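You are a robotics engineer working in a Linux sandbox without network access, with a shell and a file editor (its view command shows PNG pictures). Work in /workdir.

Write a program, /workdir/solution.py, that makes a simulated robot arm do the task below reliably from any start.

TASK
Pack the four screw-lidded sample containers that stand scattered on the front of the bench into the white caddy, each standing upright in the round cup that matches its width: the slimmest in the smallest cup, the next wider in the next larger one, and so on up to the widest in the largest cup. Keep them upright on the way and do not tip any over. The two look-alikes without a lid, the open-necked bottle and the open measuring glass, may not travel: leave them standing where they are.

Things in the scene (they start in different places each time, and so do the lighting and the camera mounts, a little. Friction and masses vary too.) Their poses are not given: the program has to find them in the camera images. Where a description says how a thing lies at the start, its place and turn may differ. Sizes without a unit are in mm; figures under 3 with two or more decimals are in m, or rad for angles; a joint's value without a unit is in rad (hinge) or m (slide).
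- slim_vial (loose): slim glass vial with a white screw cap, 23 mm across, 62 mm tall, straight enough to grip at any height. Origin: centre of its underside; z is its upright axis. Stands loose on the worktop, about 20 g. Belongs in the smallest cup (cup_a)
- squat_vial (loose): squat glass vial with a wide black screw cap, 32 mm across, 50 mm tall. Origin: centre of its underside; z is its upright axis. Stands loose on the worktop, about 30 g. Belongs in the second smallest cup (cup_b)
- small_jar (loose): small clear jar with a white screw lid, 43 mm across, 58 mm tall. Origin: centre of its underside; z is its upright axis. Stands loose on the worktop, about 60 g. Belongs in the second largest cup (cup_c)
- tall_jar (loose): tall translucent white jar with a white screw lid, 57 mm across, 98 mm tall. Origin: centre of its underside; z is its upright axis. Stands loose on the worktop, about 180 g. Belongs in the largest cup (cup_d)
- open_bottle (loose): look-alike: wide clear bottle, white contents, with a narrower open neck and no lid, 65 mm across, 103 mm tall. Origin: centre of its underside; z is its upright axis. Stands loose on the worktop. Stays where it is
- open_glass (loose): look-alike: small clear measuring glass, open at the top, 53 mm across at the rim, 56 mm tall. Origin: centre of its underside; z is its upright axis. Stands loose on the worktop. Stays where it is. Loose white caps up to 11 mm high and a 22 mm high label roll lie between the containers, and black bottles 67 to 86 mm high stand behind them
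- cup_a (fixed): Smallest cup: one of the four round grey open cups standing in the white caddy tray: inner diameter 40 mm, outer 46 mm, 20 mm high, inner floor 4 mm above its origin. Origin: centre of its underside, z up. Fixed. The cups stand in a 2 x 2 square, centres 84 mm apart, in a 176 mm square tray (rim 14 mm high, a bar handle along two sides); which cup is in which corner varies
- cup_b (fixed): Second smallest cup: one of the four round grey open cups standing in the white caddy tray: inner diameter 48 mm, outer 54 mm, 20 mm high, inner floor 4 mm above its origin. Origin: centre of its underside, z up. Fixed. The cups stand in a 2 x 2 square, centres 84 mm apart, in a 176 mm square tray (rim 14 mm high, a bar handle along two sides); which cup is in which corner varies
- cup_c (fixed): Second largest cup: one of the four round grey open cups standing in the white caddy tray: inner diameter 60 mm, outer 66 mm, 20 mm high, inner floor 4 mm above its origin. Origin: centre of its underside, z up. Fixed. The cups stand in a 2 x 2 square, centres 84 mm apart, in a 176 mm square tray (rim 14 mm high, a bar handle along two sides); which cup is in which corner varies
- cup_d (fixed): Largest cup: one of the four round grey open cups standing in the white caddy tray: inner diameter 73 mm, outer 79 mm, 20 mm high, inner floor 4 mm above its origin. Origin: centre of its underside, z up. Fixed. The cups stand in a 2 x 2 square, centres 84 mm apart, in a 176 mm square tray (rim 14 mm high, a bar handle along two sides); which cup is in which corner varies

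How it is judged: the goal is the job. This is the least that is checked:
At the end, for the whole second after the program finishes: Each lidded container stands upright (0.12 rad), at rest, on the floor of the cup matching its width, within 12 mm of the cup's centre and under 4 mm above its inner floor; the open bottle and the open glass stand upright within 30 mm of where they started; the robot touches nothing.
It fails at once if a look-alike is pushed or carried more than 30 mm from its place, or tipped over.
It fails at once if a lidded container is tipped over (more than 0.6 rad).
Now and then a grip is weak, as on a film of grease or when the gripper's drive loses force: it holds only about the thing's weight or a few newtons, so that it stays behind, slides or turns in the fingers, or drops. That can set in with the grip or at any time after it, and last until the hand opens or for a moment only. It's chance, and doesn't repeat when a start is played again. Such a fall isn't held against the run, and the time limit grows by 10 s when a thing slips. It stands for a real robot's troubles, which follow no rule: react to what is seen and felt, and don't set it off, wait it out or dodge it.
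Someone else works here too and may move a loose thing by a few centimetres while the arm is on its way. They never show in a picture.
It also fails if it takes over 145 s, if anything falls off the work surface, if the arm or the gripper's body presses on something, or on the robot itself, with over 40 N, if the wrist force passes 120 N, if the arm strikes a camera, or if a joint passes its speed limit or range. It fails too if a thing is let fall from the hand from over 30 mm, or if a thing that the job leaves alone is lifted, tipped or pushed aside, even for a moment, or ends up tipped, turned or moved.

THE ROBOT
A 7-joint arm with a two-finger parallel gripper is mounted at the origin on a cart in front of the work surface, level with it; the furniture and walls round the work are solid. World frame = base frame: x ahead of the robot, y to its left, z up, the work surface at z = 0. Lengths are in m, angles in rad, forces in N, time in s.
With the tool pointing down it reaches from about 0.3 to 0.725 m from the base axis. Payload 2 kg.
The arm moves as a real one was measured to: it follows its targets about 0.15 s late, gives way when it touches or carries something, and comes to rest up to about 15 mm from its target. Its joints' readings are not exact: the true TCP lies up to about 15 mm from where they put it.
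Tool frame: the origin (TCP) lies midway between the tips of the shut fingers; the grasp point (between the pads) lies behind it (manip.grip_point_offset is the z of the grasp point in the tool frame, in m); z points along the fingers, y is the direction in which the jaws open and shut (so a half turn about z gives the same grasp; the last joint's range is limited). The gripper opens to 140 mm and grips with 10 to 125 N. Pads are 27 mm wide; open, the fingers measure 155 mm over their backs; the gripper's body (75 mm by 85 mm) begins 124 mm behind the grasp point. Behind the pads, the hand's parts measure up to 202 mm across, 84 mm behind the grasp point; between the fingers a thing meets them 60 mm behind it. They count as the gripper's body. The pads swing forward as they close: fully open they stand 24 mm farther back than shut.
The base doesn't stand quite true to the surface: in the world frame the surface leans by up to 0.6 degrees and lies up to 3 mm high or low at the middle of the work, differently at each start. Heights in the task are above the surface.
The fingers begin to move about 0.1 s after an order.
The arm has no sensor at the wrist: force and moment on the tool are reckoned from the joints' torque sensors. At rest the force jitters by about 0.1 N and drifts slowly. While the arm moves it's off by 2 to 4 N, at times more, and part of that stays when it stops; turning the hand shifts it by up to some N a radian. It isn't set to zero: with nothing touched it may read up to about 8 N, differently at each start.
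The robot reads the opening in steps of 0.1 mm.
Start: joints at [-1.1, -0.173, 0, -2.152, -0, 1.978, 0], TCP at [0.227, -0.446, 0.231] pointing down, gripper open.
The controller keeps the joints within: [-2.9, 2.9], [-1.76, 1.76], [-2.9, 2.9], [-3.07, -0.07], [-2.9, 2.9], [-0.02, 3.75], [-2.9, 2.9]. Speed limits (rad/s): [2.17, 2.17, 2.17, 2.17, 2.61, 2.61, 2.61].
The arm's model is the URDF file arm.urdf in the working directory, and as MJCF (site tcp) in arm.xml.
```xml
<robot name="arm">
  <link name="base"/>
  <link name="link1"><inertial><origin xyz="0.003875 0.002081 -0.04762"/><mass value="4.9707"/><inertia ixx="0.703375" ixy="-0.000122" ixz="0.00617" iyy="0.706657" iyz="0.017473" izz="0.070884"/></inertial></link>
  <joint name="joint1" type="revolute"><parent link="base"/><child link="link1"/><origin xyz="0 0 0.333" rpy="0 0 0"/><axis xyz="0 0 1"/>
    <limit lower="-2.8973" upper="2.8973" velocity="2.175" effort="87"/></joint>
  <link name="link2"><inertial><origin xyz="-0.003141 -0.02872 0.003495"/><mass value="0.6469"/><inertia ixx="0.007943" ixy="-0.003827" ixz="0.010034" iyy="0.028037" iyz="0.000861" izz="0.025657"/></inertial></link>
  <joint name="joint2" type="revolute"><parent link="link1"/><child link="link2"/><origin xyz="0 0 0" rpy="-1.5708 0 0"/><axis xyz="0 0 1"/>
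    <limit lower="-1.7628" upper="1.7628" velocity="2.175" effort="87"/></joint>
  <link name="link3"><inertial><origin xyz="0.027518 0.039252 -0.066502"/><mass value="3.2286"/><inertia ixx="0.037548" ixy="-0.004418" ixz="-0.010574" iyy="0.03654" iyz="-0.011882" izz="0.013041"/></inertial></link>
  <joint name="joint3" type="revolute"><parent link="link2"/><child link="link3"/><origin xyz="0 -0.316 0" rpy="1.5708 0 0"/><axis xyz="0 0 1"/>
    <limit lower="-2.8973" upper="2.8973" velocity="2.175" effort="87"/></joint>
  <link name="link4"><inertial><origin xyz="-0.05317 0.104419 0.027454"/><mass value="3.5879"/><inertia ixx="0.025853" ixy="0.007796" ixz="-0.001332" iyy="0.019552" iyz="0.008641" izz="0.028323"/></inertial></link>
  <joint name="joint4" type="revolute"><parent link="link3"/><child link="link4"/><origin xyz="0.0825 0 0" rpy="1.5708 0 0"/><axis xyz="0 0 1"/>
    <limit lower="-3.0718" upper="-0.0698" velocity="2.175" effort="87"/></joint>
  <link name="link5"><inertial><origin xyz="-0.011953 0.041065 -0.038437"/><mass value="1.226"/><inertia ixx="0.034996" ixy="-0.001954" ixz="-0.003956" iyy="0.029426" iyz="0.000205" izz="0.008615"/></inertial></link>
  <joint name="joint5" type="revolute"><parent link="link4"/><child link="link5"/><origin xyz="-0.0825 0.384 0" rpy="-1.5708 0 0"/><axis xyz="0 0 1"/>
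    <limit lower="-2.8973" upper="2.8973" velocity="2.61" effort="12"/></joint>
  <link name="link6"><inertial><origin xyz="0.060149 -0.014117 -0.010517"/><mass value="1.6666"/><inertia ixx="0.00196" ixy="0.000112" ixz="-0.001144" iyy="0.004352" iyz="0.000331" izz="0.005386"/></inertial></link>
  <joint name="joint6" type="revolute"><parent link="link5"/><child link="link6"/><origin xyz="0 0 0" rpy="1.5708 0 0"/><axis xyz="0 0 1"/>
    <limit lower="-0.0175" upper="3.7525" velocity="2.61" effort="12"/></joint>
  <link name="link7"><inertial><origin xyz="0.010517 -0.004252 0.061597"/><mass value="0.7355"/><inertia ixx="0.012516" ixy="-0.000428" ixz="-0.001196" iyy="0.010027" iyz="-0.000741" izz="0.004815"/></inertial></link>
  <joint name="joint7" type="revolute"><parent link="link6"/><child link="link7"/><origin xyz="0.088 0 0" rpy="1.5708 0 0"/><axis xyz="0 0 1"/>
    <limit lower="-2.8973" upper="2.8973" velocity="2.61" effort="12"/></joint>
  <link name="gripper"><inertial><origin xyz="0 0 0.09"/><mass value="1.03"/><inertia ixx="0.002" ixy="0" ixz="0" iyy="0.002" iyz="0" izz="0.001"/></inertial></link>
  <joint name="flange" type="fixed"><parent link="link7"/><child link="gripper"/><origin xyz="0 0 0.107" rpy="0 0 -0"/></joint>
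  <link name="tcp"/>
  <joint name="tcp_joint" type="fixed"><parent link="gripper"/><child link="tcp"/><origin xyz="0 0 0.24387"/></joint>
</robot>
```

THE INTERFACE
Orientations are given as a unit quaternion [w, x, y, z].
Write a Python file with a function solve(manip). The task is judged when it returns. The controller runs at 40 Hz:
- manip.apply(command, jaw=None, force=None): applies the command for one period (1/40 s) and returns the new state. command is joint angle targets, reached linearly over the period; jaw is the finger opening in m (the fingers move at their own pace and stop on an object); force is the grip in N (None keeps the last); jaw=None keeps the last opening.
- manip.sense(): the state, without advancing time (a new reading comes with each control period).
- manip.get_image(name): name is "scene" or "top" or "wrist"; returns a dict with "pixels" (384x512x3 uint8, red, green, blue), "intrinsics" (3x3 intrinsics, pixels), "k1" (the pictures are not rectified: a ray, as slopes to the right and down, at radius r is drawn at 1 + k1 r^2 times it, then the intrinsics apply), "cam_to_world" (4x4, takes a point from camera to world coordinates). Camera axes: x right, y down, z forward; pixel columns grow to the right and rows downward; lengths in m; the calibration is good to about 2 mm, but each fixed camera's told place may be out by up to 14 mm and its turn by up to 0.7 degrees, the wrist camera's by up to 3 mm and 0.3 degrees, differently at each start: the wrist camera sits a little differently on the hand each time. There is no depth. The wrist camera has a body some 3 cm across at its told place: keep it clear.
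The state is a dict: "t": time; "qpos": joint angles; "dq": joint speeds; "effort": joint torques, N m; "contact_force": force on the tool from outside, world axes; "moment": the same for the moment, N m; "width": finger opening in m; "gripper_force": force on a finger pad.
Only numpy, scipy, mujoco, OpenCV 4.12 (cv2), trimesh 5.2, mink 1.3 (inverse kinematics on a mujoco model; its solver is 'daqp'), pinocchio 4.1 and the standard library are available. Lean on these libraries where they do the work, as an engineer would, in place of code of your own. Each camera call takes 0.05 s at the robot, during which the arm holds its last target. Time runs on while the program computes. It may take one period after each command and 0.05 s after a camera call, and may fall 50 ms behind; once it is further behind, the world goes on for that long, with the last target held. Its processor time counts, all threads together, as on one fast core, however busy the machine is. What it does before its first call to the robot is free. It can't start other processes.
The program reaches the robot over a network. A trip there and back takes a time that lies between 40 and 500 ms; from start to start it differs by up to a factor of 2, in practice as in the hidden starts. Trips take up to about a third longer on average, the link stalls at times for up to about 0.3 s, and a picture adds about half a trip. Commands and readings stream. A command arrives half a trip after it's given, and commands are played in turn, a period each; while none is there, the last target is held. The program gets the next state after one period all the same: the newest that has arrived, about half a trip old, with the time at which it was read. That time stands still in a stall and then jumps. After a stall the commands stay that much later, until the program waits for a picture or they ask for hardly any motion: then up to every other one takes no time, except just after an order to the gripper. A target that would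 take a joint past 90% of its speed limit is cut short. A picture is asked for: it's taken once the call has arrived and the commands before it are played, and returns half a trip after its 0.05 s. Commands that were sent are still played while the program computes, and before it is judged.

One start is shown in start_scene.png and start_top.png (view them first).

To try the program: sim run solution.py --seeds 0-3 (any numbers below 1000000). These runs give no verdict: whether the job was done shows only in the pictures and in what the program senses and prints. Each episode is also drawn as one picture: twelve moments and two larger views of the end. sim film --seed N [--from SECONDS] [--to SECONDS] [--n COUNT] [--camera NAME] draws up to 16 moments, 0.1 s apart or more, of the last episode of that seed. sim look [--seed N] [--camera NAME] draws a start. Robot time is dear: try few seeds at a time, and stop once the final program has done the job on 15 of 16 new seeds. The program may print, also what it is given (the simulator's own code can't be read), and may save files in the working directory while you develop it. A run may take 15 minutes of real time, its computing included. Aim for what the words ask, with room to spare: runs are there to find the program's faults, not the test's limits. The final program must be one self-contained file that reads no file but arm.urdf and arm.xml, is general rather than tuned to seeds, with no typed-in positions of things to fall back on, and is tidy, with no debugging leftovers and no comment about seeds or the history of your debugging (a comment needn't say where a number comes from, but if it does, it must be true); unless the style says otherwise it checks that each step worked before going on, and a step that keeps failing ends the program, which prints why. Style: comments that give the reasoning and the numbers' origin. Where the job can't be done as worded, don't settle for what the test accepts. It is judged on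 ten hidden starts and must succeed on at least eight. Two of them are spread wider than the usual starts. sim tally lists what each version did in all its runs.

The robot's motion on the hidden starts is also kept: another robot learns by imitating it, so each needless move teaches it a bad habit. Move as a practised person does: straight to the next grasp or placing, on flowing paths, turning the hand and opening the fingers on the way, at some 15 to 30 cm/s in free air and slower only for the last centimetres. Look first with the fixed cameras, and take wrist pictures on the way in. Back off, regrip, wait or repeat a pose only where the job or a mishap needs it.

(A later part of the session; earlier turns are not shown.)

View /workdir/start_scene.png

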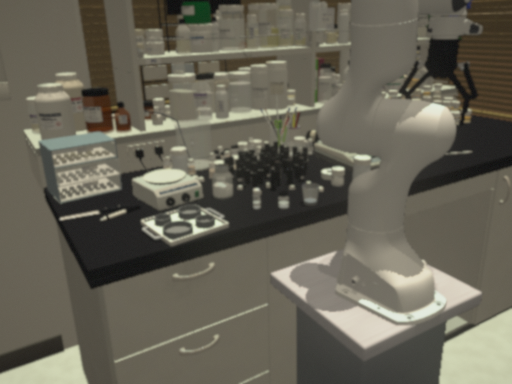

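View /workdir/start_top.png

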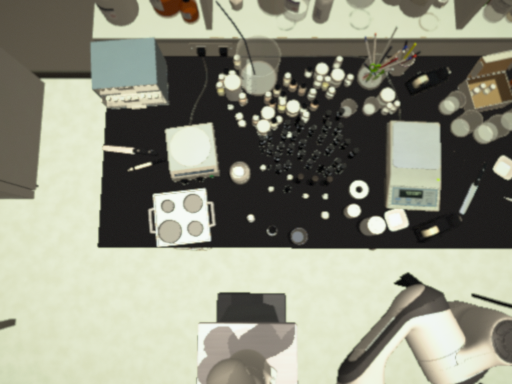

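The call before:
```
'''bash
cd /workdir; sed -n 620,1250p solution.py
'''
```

```text
        return support if apart(frame[:3, 3], self.cup(kind)) < 10 * MM else 0.0

    def locate_caddy(self, view):
        """Refit the caddy to a wrist picture. True if it fits."""
        def edges(frame):
            return caddy_edges(view, self.cups, frame)

        spread = [0.02, 0.02, BENCH_PLAY, 0, 0, 0.03]
        starts = [self.caddy]
        if not self.caddy_measured:
            starts += [frame for _, frame in match(view, [(TRAY, 1.0)], self.caddy, 35 * MM)[:1]]
        frame, support = max((fit(view, edges, start, spread, (16, 8, 4, 2)) for start in starts),
                             key=lambda result: result[1])
        if support < 0.5:
            return False
        error, first = frame[:3, 3] - self.caddy[:3, 3], not self.caddy_measured
        self.caddy, self.caddy_measured = frame, True
        if first:
            self.register(error)
        return True

    def obstacles(self, without=None, wary=False):
        """Discs (x, y, radius, top). When wary, each is grown by how far off it may stand."""
        discs = []
        for thing in self.things:
            if thing is not without:
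                doubt = 0.0 if thing.measured else 10 * MM
                if thing.kind in LIDDED and not thing.packed:
                    doubt += 20 * MM  # someone may have moved it
                discs.append([*thing.position[:2], thing.kind.radius + wary * doubt,
                              thing.position[2] + thing.kind.height])
        # The tray's rim and handles are lower than the cups; one disc covers them all.
        discs.append([*self.caddy[:2, 3], 0.125, self.level + 18 * MM])
        discs += [[*self.cup(kind)[:2], kind.cup_radius, self.level + CUP_FLOOR + CUP_DEPTH]
                  for kind in LIDDED]
        return np.r_[discs, self.clutter]

    def free_spots(self, thing):
        """Places on the bench with room to stand a container, the nearest to it first."""
        discs = self.obstacles(thing)
        spots = [np.array([x, y, self.level]) for x in np.arange(0.42, 0.68, 0.03)
                 for y in np.arange(-0.36, 0.37, 0.03)]
        spots = [spot for spot in spots if self.inside_bench(spot) > thing.kind.radius + 25 * MM
                 and (apart(discs, spot) - discs[:, 2]).min() > thing.kind.radius + 20 * MM]
        return sorted(spots, key=lambda spot: apart(spot, thing.position))


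# ------------------------------------------------------------------------------------ planning

ANGLE_SCALE = np.array([1, 1, 1, 0.17, 0.3])  # m of path that a rad of yaw or tilt counts for
CRUISE = 0.28
ACCELERATION = 0.8
SIDE_ROOM = 25 * MM  # kept round things in free air; rounding the corners uses up to 9 mm of it
HEAD_ROOM = 22 * MM


def hand_gaps(goals, opening, discs, load=None):
    """Level distance from the upright hand's tiers to the discs, and each tier's height over the TCP.

    Tiers are boxes round the pads, the knuckles and the body, from the task's dimensions, and a
    cylinder round the load, which is (radius, how far it hangs below the TCP).
    """
    half = opening / 2
    tiers = [(13.5 * MM, half + 7.5 * MM, 0, 0),
             (19 * MM, max(half + 33 * MM, 66 * MM), 0, 68 * MM),
             (43 * MM, 66 * MM, 0, 140 * MM)]
    if load:
        tiers.append((0, 0, load[0], -load[1]))
    depth, width, radius, rise = np.array(tiers).T[:, :, None]
    dx, dy = (discs[:, i] - goals[:, i, None, None] for i in (0, 1))
    cos, sin = np.cos(goals[:, 3, None, None]), np.sin(goals[:, 3, None, None])
    gaps = np.hypot(np.maximum(abs(cos * dx + sin * dy) - depth, 0),
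                    np.maximum(abs(cos * dy - sin * dx) - width, 0)) - radius - discs[:, 2]
    return gaps, rise


def choose_yaw(position, opening, discs, present_yaw, enough=22 * MM):
    """The yaw that leaves the fingers room at `position` for the least turning, and that room."""
    # Up to 1.9 rad from the arm's plane covers every jaw direction, well inside joint 7's range.
    ahead = np.arctan2(position[1], position[0])
    yaws = np.r_[ahead + np.linspace(-1.9, 1.9, 77), np.clip(present_yaw, ahead - 2, ahead + 2)]
    discs = discs[apart(discs, position) < 0.17]
    gaps, rise = hand_gaps(np.c_[np.tile(position, (len(yaws), 1)), yaws], opening, discs)
    gaps = np.where(discs[:, 3] > position[2] + rise - 3 * MM, gaps, 1).min(1)
    # Shortfalls add up, so that a solid thing outweighs a stray speck in the clutter map, and
    # those of the larger, loose things count double. 7 mm are worth a turn of one radian.
    shortfall = np.maximum(enough - gaps, 0) * np.where(discs[:, 2] > 10 * MM, 2, 1)
    best = np.argmin(np.linalg.norm(shortfall, axis=1) / (7 * MM) + abs(yaws - present_yaw)
                     + 0.4 * abs(yaws - ahead))
    return yaws[best], gaps[best].min(initial=1)


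def tilted_room(goal, opening, discs):
    """The least distance from a tilted hand to the discs, or from its body to the bench."""
    slabs = np.array(finger_parts(opening)).reshape(-1, 2, 4, 3)
    along = np.linspace(0, 1, 5).reshape(-1, 1, 1, 1, 1)
    fingers = (slabs[:, :, :2] * (1 - along) + slabs[:, :, :1:-1] * along).reshape(-1, 3)
    # Balls round the gripper's body, the wrist and the camera.
    body = MM * np.array([[0, 0, -185, 55], [0, 0, -260, 60], [0, 0, -350, 80], [-75, 0, -223, 25]])
    balls = np.r_[np.c_[fingers, np.zeros(len(fingers))], body]
    centres = transform(hand_pose(goal), balls[:, :3])
    discs = discs[apart(discs, goal) < 0.4]
    gaps = np.hypot(np.maximum(apart(centres[:, None], discs) - discs[:, 2], 0),
                    np.maximum(centres[:, 2:] - discs[:, 3], 0)) - balls[:, 3:]
    return min(gaps.min(), (centres[:, 2] - balls[:, 3])[-len(body):].min())


def route(start, end, opening, discs, first_rise=0.0, load=None, allowed=lambda position: True):
    """Waypoints from `start` to `end`, or to the lowest safe height above `end`.

    The hand rises straight up by at least `first_rise`, then runs like a string pulled taut over
    the obstacles. It swerves to one side where that is shorter than climbing.
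    """
    u = np.linspace(0, 1, 31)[:, None]
    chord = end - start
    length = np.hypot(*chord[:2])
    discs = discs[apart(discs, (start + end) / 2) < length / 2 + 0.2]
    options = []
    for swerve in (0, -0.08, 0.08, -0.16, 0.16):  # as a share of the distance
        goals = start + u * chord
        goals[:, :2] += 4 * u * (1 - u) * swerve * np.array([-chord[1], chord[0]])
        goals[:, 3:] = start[3:] + chord[3:] * u * u * (3 - 2 * u)
        if swerve and not all(allowed(goal) for goal in goals[5:-5:5]):
            continue
        gaps, rise = hand_gaps(goals, opening, discs, load)
        floor = np.where(gaps < SIDE_ROOM, discs[:, 3] - rise, 0).max((1, 2)) + HEAD_ROOM
        floor[[0, -1]] = np.maximum(floor[[0, -1]], [start[2] + first_rise, end[2]])
        hull = ConvexHull(np.r_[np.c_[u, floor], [[0, -1], [1, -1]]]).vertices
        hull = np.sort(hull[hull < len(u)])
        goals[:, 2] = np.interp(u[:, 0], u[hull, 0], floor[hull])
        goals = np.r_[[start], goals]
        cost = np.linalg.norm(np.diff(goals[:, :3], axis=0), axis=1).sum() + goals[-1, 2]
        options.append((cost + 0.1 * abs(swerve) * length, goals))
    return min(options, key=lambda option: option[0])[1]


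def timed(waypoints, rounding=22 * MM, speed=CRUISE, final_speed=CRUISE):
    """One goal per control period along the waypoints, with the corners rounded off."""
    path = np.array(waypoints) * ANGLE_SCALE
    along = np.r_[0, np.cumsum(np.linalg.norm(np.diff(path, axis=0), axis=1) + 1e-9)]
    at = np.linspace(0, along[-1], int(along[-1] / MM) + 5)
    path = np.stack([np.interp(at, along, column) for column in path.T], 1)
    # Mirroring the path through its ends keeps those in place under the smoothing.
    sigma = min(rounding / at[1], len(at) / 4)
    pad = int(4 * sigma) + 1
    path = np.pad(path, ((pad, pad), (0, 0)), "reflect", reflect_type="odd")
    path = gaussian_filter1d(path, sigma, axis=0)[pad:-pad]

    along = np.r_[0, np.cumsum(np.linalg.norm(np.diff(path, axis=0), axis=1) + 1e-9)]
    bend = np.linalg.norm(np.gradient(np.gradient(path, along, axis=0), along, axis=0), axis=1)
    limit = np.minimum(np.where(along[-1] - along < 12 * MM, final_speed, speed) ** 2,
                       1.3 * ACCELERATION / (bend + 1e-6))
    limit[[0, -1]] = 0
    ramp = 2 * ACCELERATION * along  # squared speed may change by at most 2 a per metre
    limit = np.minimum(np.minimum.accumulate(limit - ramp) + ramp,
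                       np.minimum.accumulate((limit + ramp)[::-1])[::-1] - ramp)
    pace = np.sqrt(np.maximum(limit, 0))
    times = np.r_[0, np.cumsum(2 * np.diff(along) / (pace[1:] + pace[:-1]))]
    ticks = np.arange(-DT, times[-1] + 3 * DT, DT)
    goals = np.stack([np.interp(ticks, times, column) for column in path.T], 1)
    return uniform_filter1d(goals, 5, axis=0, mode="nearest") / ANGLE_SCALE  # limits the jerk


# ------------------------------------------------------------------------------------- the arm

class Arm:
    """Follows goals, with the controller's sag, drag and friction fed forward.

    The numbers describe a joint spring plus a spring at the flange. The joint springs are those
    commonly used on this arm; the rest was fitted to a logged motion. Without them the hand
    strays by 5 to 13 mm, with them by 1 to 2 mm.
    """
    JOINT_SPRING = np.diag([40, 30, 50, 25, 35, 25, 10.0])
    FLANGE_SPRING = np.diag([720] * 3 + [14.0] * 3)
    JOINT_DRAG = np.diag([5, 6.9, 6.8, 5.5, 3, 1.7, 0.86])
    FLANGE_DRAG = np.diag([37] * 3 + [2.0] * 3)
    FRICTION = np.array([0.81, 1.03, 0.73, 0.9, 0.85, 0.86, 0.44])
    SAG = np.array([0, -1.25, 0, 0.8, 0, -0.08, 0])
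    # True angle minus reading, from a bundle adjustment of wrist pictures of the bench.
    READING_ERROR = np.array([-13, 5, 6, -6, 25, 4, -26]) * 1e-3

    def __init__(self):
        self.model = mujoco.MjModel.from_xml_path("arm.xml")
        self.plan = mink.Configuration(self.model)
        self.probe = mink.Configuration(self.model)
        self.reach = mink.FrameTask("tcp", "site", 1.0, 1.0, lm_damping=1e-3)
        # The spare freedom keeps joints 3 and 5 near zero, and so the arm in one upright plane.
        self.posture = mink.PostureTask(self.model, cost=[0, 0, 0.02, 0, 0.02, 0, 0])
        self.posture.set_target(np.zeros(7))
        self.opening = 0.14

    def connect(self, manip):
        self.manip, self.state = manip, manip.sense()
        tool = self.tool()
        self.goal = np.r_[tool[:3, 3], np.arctan2(tool[1, 0], tool[0, 0]), 0]
        self.angles = self.state["qpos"] + self.READING_ERROR
        self.plan.update(self.angles)
        self.slack = self.angles - self.solve(self.goal, 10)  # the start is not quite upright
        self.speeds, self.heading, self.rested = np.zeros((3, 7))
        self.trip = 0.0

    def forward(self, angles):
        self.probe.update(angles)
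        return self.probe.get_transform_frame_to_world("tcp", "site").as_matrix()

    def tool(self):
        """The hand's pose by the latest reading."""
        return self.forward(self.state["qpos"] + self.READING_ERROR)

    def solve(self, goal, rounds=2):
        self.reach.set_target(mink.SE3.from_matrix(hand_pose(goal)))
        for _ in range(rounds):
            step = mink.solve_ik(self.plan, [self.reach, self.posture], 1.0, "daqp", damping=1e-6)
            self.plan.integrate_inplace(step, 1.0)
        return self.plan.q

    def can_follow(self, goals):
        """Whether the joints stay clear of their limits, and the wrist of the base, along the goals."""
        start = last = self.plan.q
        low, high = self.model.jnt_range.T
        possible = True
        for goal in goals[::3]:
            angles = self.solve(goal)
            wrist = self.plan.data.body("link6").xpos
            possible = (np.minimum(angles - low, high - angles).min() > 0.12
                        and abs(angles - last).max() < 1.5 * 3 * DT
                        and apart(wrist, [0, 0]) > 0.28
                        and abs(self.forward(angles) - hand_pose(goal)).max() < 3 * MM)
            last = angles
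            if not possible:
                break
        self.plan.update(start)
        return possible

    def step(self, goal):
        self.slack *= 0.93
        angles = self.solve(goal) + self.slack
        speeds = (angles - self.angles) / DT
        # Friction opposes the way a joint last went; it turns over within about 1.5 mrad.
        self.heading = np.clip(self.heading + np.clip(speeds * DT / 7e-4, -0.5, 0.5), -1, 1)
        # Once a joint has been meant to rest for longer than any lag, its reading can be trusted:
        # lean on the friction towards the wanted angle, or the joint would slowly creep away.
        self.rested = np.where(abs(speeds) < 0.003, self.rested + DT, 0)
        error = angles - self.READING_ERROR - self.state["qpos"]
        self.heading += (self.rested > 0.9) * 0.2 * (np.clip(error / 0.003, -1, 1) - self.heading)
        data, flange, inertia = self.plan.data, np.zeros((6, 7)), np.zeros(7)
        mujoco.mj_forward(self.model, data)
        mujoco.mj_jacBody(self.model, data, flange[:3], flange[3:], self.model.body("gripper").id)
        mujoco.mj_mulM(self.model, data, inertia, (speeds - self.speeds) / DT)
        torque = (inertia + (self.JOINT_DRAG + flange.T @ self.FLANGE_DRAG @ flange) @ speeds
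                  + self.FRICTION * self.heading + self.SAG)
        lead = np.linalg.solve(self.JOINT_SPRING + flange.T @ self.FLANGE_SPRING @ flange, torque)
        self.goal, self.angles, self.speeds = np.array(goal), angles, speeds
        self.state = self.manip.apply(angles + lead - self.READING_ERROR, self.opening, GRIP_FORCE)

    def follow(self, goals, alarm=lambda: False):
        """Run through the goals. On an alarm, brake along them and return False."""
        for i, goal in enumerate(goals):
            self.step(goal)
            if alarm():
                for at in i + np.cumsum(np.linspace(0.9, 0, 10)):
                    self.step([np.interp(at, np.arange(len(goals)), column) for column in goals.T])
                return False
        return True

    def hold(self, seconds):
        for _ in range(int(np.ceil(seconds / DT))):
            self.step(self.goal)

    def settle(self):
        """Hold until the readings have caught up with the commands and show the arm at rest."""
        until = self.state["t"] + self.trip + 0.1
        for _ in range(60):
            self.step(self.goal)
            if self.state["t"] >= until and abs(self.state["dq"]).max() < 0.015:
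                break

    def look(self):
        """A wrist picture, placed by the corrected joint angles and with the fingers left out."""
        before = self.state["t"]
        shot = self.manip.get_image("wrist")
        self.state = self.manip.sense()
        # A picture takes one and a half trips and 0.05 s, which tells how slow the link is.
        self.trip = float(np.clip((self.state["t"] - before - 0.05) / 1.5, 0.04, 0.6))
< truncated lines 285-350 >
...R_ROOM)
        yaw, _ = choose_yaw(thing.position + kind.grip_height * UP, opening, scene.obstacles(thing),
                            arm.goal[3])
        end = np.r_[thing.position + (kind.height + 30 * MM) * UP, yaw, 0]
        goals = timed(route(arm.goal, end, max(opening, arm.opening), scene.obstacles(wary=True)))
        # The fingers change their opening once they are clear of what they last let go, and at
        # the latest so that they are done, some 0.35 s later, when the hand arrives.
        clear = min(np.sum(apart(goals, goals[0]) < 15 * MM), max(len(goals) - 14, 0))
        arm.follow(goals[:clear])
        arm.opening = opening
        arm.follow(goals[clear:])

    def approach(self, thing):
        """Come over the container and find it, and all else in sight, in a wrist picture."""
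        scene = self.scene
        self.move_over(thing)
        view = self.arm.look()
        if not (scene.locate(view, thing, 30 * MM) or scene.locate(view, thing, 80 * MM)):
            scene.doubt(thing)
            raise Mishap("it is not where it was expected")
        for other in scene.things:
            if other is not thing and not other.packed and view.shows(other.position):
                scene.locate(view, other, 45 * MM)
        if apart(thing.position, self.arm.goal) > 60 * MM:
            raise Mishap("it stands too far off to be measured well")

    def grasp(self, thing):
        arm, scene, kind = self.arm, self.scene, thing.kind
        point, discs = thing.position + kind.grip_height * UP, scene.obstacles(thing)
        # The wrist picture may have shown the neighbours elsewhere: turn again only if it is
        # needed, and where it stays tight, share the room between inside and outside the fingers.
        yaw, room = choose_yaw(point, arm.opening, discs, arm.goal[3], enough=12 * MM)
        arm.opening -= np.clip(FINGER_ROOM - room, 0, 12 * MM)
        above = np.r_[point[:2], thing.position[2] + kind.height + 15 * MM, yaw, 0]
        if apart(point, arm.goal) > 12 * MM or abs(yaw - arm.goal[3]) > 0.2:
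            waypoints = list(route(arm.goal, above, arm.opening, discs))
        else:
            waypoints = [arm.goal, above]
        if not arm.follow(timed(waypoints + [np.r_[point, yaw, 0]], 8 * MM, 0.2, 0.08), self.bump()):
            across = (arm.opening / 2 + 4 * MM) * np.array([-np.sin(yaw), np.cos(yaw)])
            scene.add_clutter([point[:2] + across, point[:2] - across])
            raise Mishap("the fingers met something on the way down")
        self.close_on(thing)

    def bump(self):
        """An alarm that goes off when something pushes the hand up."""
        start = self.arm.state["contact_force"][2]
        return lambda: self.arm.state["contact_force"][2] - start > BUMP

    def close_on(self, thing):
        """Grip, check the grip's width and force, and measure how the container sits in the hand."""
        arm, kind, opening = self.arm, thing.kind, self.arm.opening
        for _ in range(3):
            arm.opening = 0.0
            arm.hold(0.3)  # 0.1 s for the fingers to start, the rest to close and build up force
            view = arm.look()
            if self.grip_weak():
                arm.settle()
            self.grip_width = arm.state["width"]
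            # The soft pads sink in by 2 to 7 mm.
            right_width = -9 * MM < self.grip_width - 2 * kind.radius < 1 * MM
            if right_width and not self.grip_weak():
                frame, support = fit(view, lambda f: container_edges(view, kind, f), thing.frame,
                                     [0.01, 0.01, 2 * MM, 0, 0, 0.1 * thing.lost], (12, 6, 3, 2))
                if support > 0.5:
                    thing.frame[:3, :3] = frame[:3, :3]
                    thing.frame[:3, 3] = view.lift(view.project(frame[:3, 3]), thing.position[2])[0]
                self.in_hand = np.linalg.inv(arm.tool()) @ thing.frame
                self.last_held = arm.tool()[:3, 3]
                return
            self.open_to(opening)
            if not right_width:
                raise Mishap(f"the fingers closed to {self.grip_width / MM:.0f} mm")
            print(f"{kind.name}: weak grip, closing again")
        raise Mishap("the grip stays weak")

    def open_to(self, opening):
        self.arm.opening = opening
        self.arm.hold(0.25)

    def grip_weak(self):
        return self.arm.state["gripper_force"] < 0.5 * GRIP_FORCE

    def grip_lost(self):
        """A slide from the body to the narrower cap costs 4 mm; losing it, the fingers shut."""
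        width = self.arm.state["width"]
        if width > self.grip_width - 5 * MM:
            self.last_held = self.arm.tool()[:3, 3]
        return width < 0.55 * self.grip_width

    def check_held(self, thing):
        if not self.grip_lost():
            return
        self.arm.opening = 2 * (thing.kind.radius + FINGER_ROOM)
        if apart(self.last_held, thing.position) < 15 * MM and not thing.lost:
            raise Mishap("it stayed behind")
        thing.frame, thing.lost = pose([*self.last_held[:2], self.scene.level]), True
        raise Mishap("it dropped")

    # --- carrying and putting down

    def goal_for(self, base, yaw, tilt=0.0):
        """The goal that brings the underside of the container in the hand to `base`."""
        offset = transform(hand_pose([0, 0, 0, yaw, tilt]), self.in_hand[:3, 3])
        return np.r_[base - offset, yaw, tilt]

    def route_with(self, thing, end, first_rise=0.0):
        scene = self.scene
        return route(self.arm.goal, end, self.grip_width, scene.obstacles(thing, wary=True),
                     first_rise, (thing.kind.radius, self.in_hand[2, 3] + SLIDE_ROOM),
                     lambda position: scene.inside_bench(position) > 30 * MM)

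    def carry(self, thing):
        """Lift the container and bring it to 3 cm above its cup's rim."""
        arm, scene, kind = self.arm, self.scene, thing.kind
        cup, start, hang = scene.cup(kind), arm.goal, self.in_hand[2, 3]
        yaw, _ = choose_yaw(cup + hang * UP, 2 * (kind.radius + RELEASE_ROOM),
                            scene.obstacles(thing), arm.goal[3])

        def weak_at_start():
            return self.grip_weak() and arm.tool()[2, 3] < start[2] + 10 * MM

        for tries_left in (2, 1, 0):
            # Straight up until the fingertips would be clear of the lid: should the container
            # stay behind, it is not dragged over.
            rise = thing.position[2] + kind.height + HEAD_ROOM - arm.goal[2]
            end = self.goal_for(cup + (CUP_DEPTH + 30 * MM) * UP, yaw)
            if arm.follow(timed(self.route_with(thing, end, rise)),
                          lambda: self.grip_lost() or (tries_left and weak_at_start())):
                return
            self.check_held(thing)
            arm.settle()
            self.check_held(thing)
            if self.grip_weak():
                print(f"{kind.name}: the grip gave way, closing again")
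                arm.follow(timed([arm.goal, np.r_[start[:2], arm.goal[2:]], start], 8 * MM, 0.15, 0.05))
                self.open_to(2 * (kind.radius + RELEASE_ROOM))
                self.close_on(thing)

    def lower(self, thing, waypoints):
        """Follow the waypoints down and on until the container is felt to stand.

        The arm is too soft for the force to show a light touch, but it tracks to within 1 mm, so
        stopping short of the goal shows it.
        """
        arm, bump = self.arm, self.bump()
        last = np.array(waypoints[-1])
        for depth in (5 * MM, 9 * MM, 13 * MM):
            goals = timed([*waypoints[:-1], last - np.r_[depth * UP, 0, 0]], 5 * MM, 0.15, 0.035)
            if arm.follow(goals, lambda: bump() or self.grip_lost()) or not self.grip_lost():
                arm.settle()
            self.check_held(thing)
            if arm.tool()[2, 3] - arm.goal[2] > 1 * MM:
                break
            waypoints = [arm.goal, last]
        # With no touch even then, the container has stood all along and slid up in the fingers.

    def release(self, thing, base):
        """Open, while taking back the push so that the hand does not drop once it is free."""
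        arm = self.arm
        arm.opening = 2 * (thing.kind.radius + RELEASE_ROOM)
        arm.follow(np.linspace(arm.goal, np.r_[arm.goal[:2], arm.tool()[2, 3], arm.goal[3:]], 5))
        for _ in range(80):  # leave only once the fingers are seen to part
            if arm.state["width"] > self.grip_width + 2 * MM:
                thing.frame, thing.lost = pose(base), False
                return
            arm.hold(DT)
        raise Failure("the gripper does not open")

    def set_down(self, thing):
        arm, scene, kind = self.arm, self.scene, thing.kind
        view = arm.look()
        self.check_held(thing)
        view.hide([transform(arm.tool() @ self.in_hand, kind.points)]
                  + [transform(t.frame, t.kind.points) for t in scene.things if t.packed])
        # The caddy is fixed, so an earlier close look will do if too little of it shows now.
        if not scene.locate_caddy(view) and not scene.caddy_measured:
            self.put_back(thing, "the caddy does not show in the wrist picture")
        cup, yaw = scene.cup(kind), arm.goal[3]
        self.lower(thing, [arm.goal, self.goal_for(cup + (CUP_DEPTH + 20 * MM) * UP, yaw),
                           self.goal_for(cup, yaw)])
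        # An early touch means that it has slid down in the fingers, or that it sits on the rim.
        base = (arm.tool() @ self.in_hand)[:3, 3]
        if base[2] - cup[2] > 0.7 * CUP_DEPTH and scene.stands_in_cup(arm.look(), kind) < 0.55:
            self.put_back(thing, "it did not go into its cup")
        self.release(thing, np.r_[base[:2], cup[2]])
        thing.packed = True

    def put_back(self, thing, why):
        """Stand the container where it came from, to take a fresh grip on it."""
        arm, base = self.arm, thing.position.copy()
        yaw, _ = choose_yaw(base + self.in_hand[2, 3] * UP, 2 * (thing.kind.radius + RELEASE_ROOM),
                            self.scene.obstacles(thing), arm.goal[3])
        arm.follow(timed(self.route_with(thing, self.goal_for(base + 40 * MM * UP, yaw), 45 * MM)),
                   self.grip_lost)
        self.check_held(thing)
        self.lower(thing, [arm.goal, self.goal_for(base, yaw)])
        self.release(thing, base)
        raise Mishap(why)

    def withdraw(self):
        """Rise clear of the caddy and check the result."""
        arm, scene = self.arm, self.scene
        arm.follow(timed([arm.goal, np.r_[arm.goal[:2], CLEAR_HEIGHT, arm.goal[3:]]]))
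        view = arm.look()
        for kind in LIDDED:
            _, pixels, _ = silhouette(view, kind.points, pose(scene.cup(kind)))
            if sample(view.visible, pixels[None]).mean() > 0.7 and scene.stands_in_cup(view, kind) < 0.5:
                raise Failure(f"the {kind.name} is not seen standing in its cup")

    # --- after a drop

    def retrieve(self, thing):
        """Look for a lost container from above and, if it has toppled, stand it up."""
        arm, scene, kind = self.arm, self.scene, thing.kind
        # Past 0.65 m from the base the arm cannot rise to the higher of the two views.
        spot = thing.position[:2] * min(1, 0.65 / apart(thing.position, [0, 0]))
        for height in (CLEAR_HEIGHT + 0.02, CLEAR_HEIGHT + 0.14):
            waypoints = route(arm.goal, np.r_[spot, height, arm.goal[3], 0], 0.14,
                              scene.obstacles(wary=True))
            goals = timed(waypoints)
            arm.follow(goals[:len(goals) // 2])
            arm.opening = 0.14  # wide open, the fingers hide least
            arm.follow(goals[len(goals) // 2:])
            arm.settle()
            view = arm.look()
            if apart(spot, scene.cup(kind)) < 0.1:
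                scene.locate_caddy(view)
                if scene.stands_in_cup(view, kind) > 0.65:
                    thing.frame, thing.lost, thing.packed = pose(scene.cup(kind)), False, True
                    return
            if scene.locate_lying(view, thing):
                self.wait_for_rest(thing)
                self.stand_up(thing)
                return
            if scene.locate(view, thing, 0.12):
                thing.lost = False
                return
        raise Failure(f"the {kind.name} is neither on the open bench nor upright in its cup")

    def wait_for_rest(self, thing):
        """A toppled container rolls for a while: look until two pictures agree."""
        for _ in range(20):
            before = thing.position.copy()
            self.arm.hold(0.4)
            if not self.scene.locate_lying(self.arm.look(), thing):
                raise Mishap("it rolled out of sight")
            if apart(before, thing.position) < 2 * MM:
                return
        raise Mishap("it keeps rolling")

    def over_and_down(self, goal, start):
        """Goals that rise from `start`, turn to `goal` clear of all things, and sink onto it."""
        height = max(CLEAR_HEIGHT, start[2])
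        return [start, np.r_[start[:2], height, start[3:]], np.r_[goal[:2], CLEAR_HEIGHT, goal[3:]], goal]

    def plan_stand_up(self, thing, opening):
        """A grasp across the lying container, and a free spot and yaw at which to put it down.

        The hand must tilt a quarter turn between the two. It leans over the lid for the grasp, so
        that it does not end up level, with its body on the bench.
        """
        arm, kind, discs = self.arm, thing.kind, self.scene.obstacles(thing)
        tip = transform(thing.frame, 0.4 * kind.height * UP)
        tip[2] = self.scene.level + max(kind.radius - 8 * MM, 11 * MM)  # the pads' corners dip lower
        heading = np.arctan2(thing.frame[1, 2], thing.frame[0, 2])
        grasps = []
        for side, lean in [(1, 30), (1, 45), (-1, 45), (1, 20), (1, 60)]:
            yaw = (heading + (side > 0) * np.pi + np.pi) % (2 * np.pi) - np.pi
            for turns in (0, -1, 1):
                grasp = np.r_[tip, yaw + 2 * np.pi * turns, -side * np.radians(lean)]
                if abs(grasp[3]) < 3.5:
                    grasps.append((min(tilted_room(grasp, opening, discs), 8 * MM), grasp, side))
        for room, grasp, side in sorted(grasps, key=lambda g: -g[0]):
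            there = timed(self.over_and_down(grasp, arm.goal), 15 * MM, 0.2, 0.05)
            if room <= 0 or not arm.can_follow(there):
                continue
            for spot in self.scene.free_spots(thing)[:60:3]:
                for yaw in sorted(np.arange(-2.4, 2.5, 0.4), key=lambda y: abs(y - grasp[3])):
                    stand = np.r_[spot + 0.4 * kind.height * UP, yaw, grasp[4] + side * np.pi / 2]
                    if tilted_room(stand, opening, discs) > 10 * MM and arm.can_follow(
                            np.r_[there, timed(self.over_and_down(stand, grasp), 15 * MM, 0.2)]):
```

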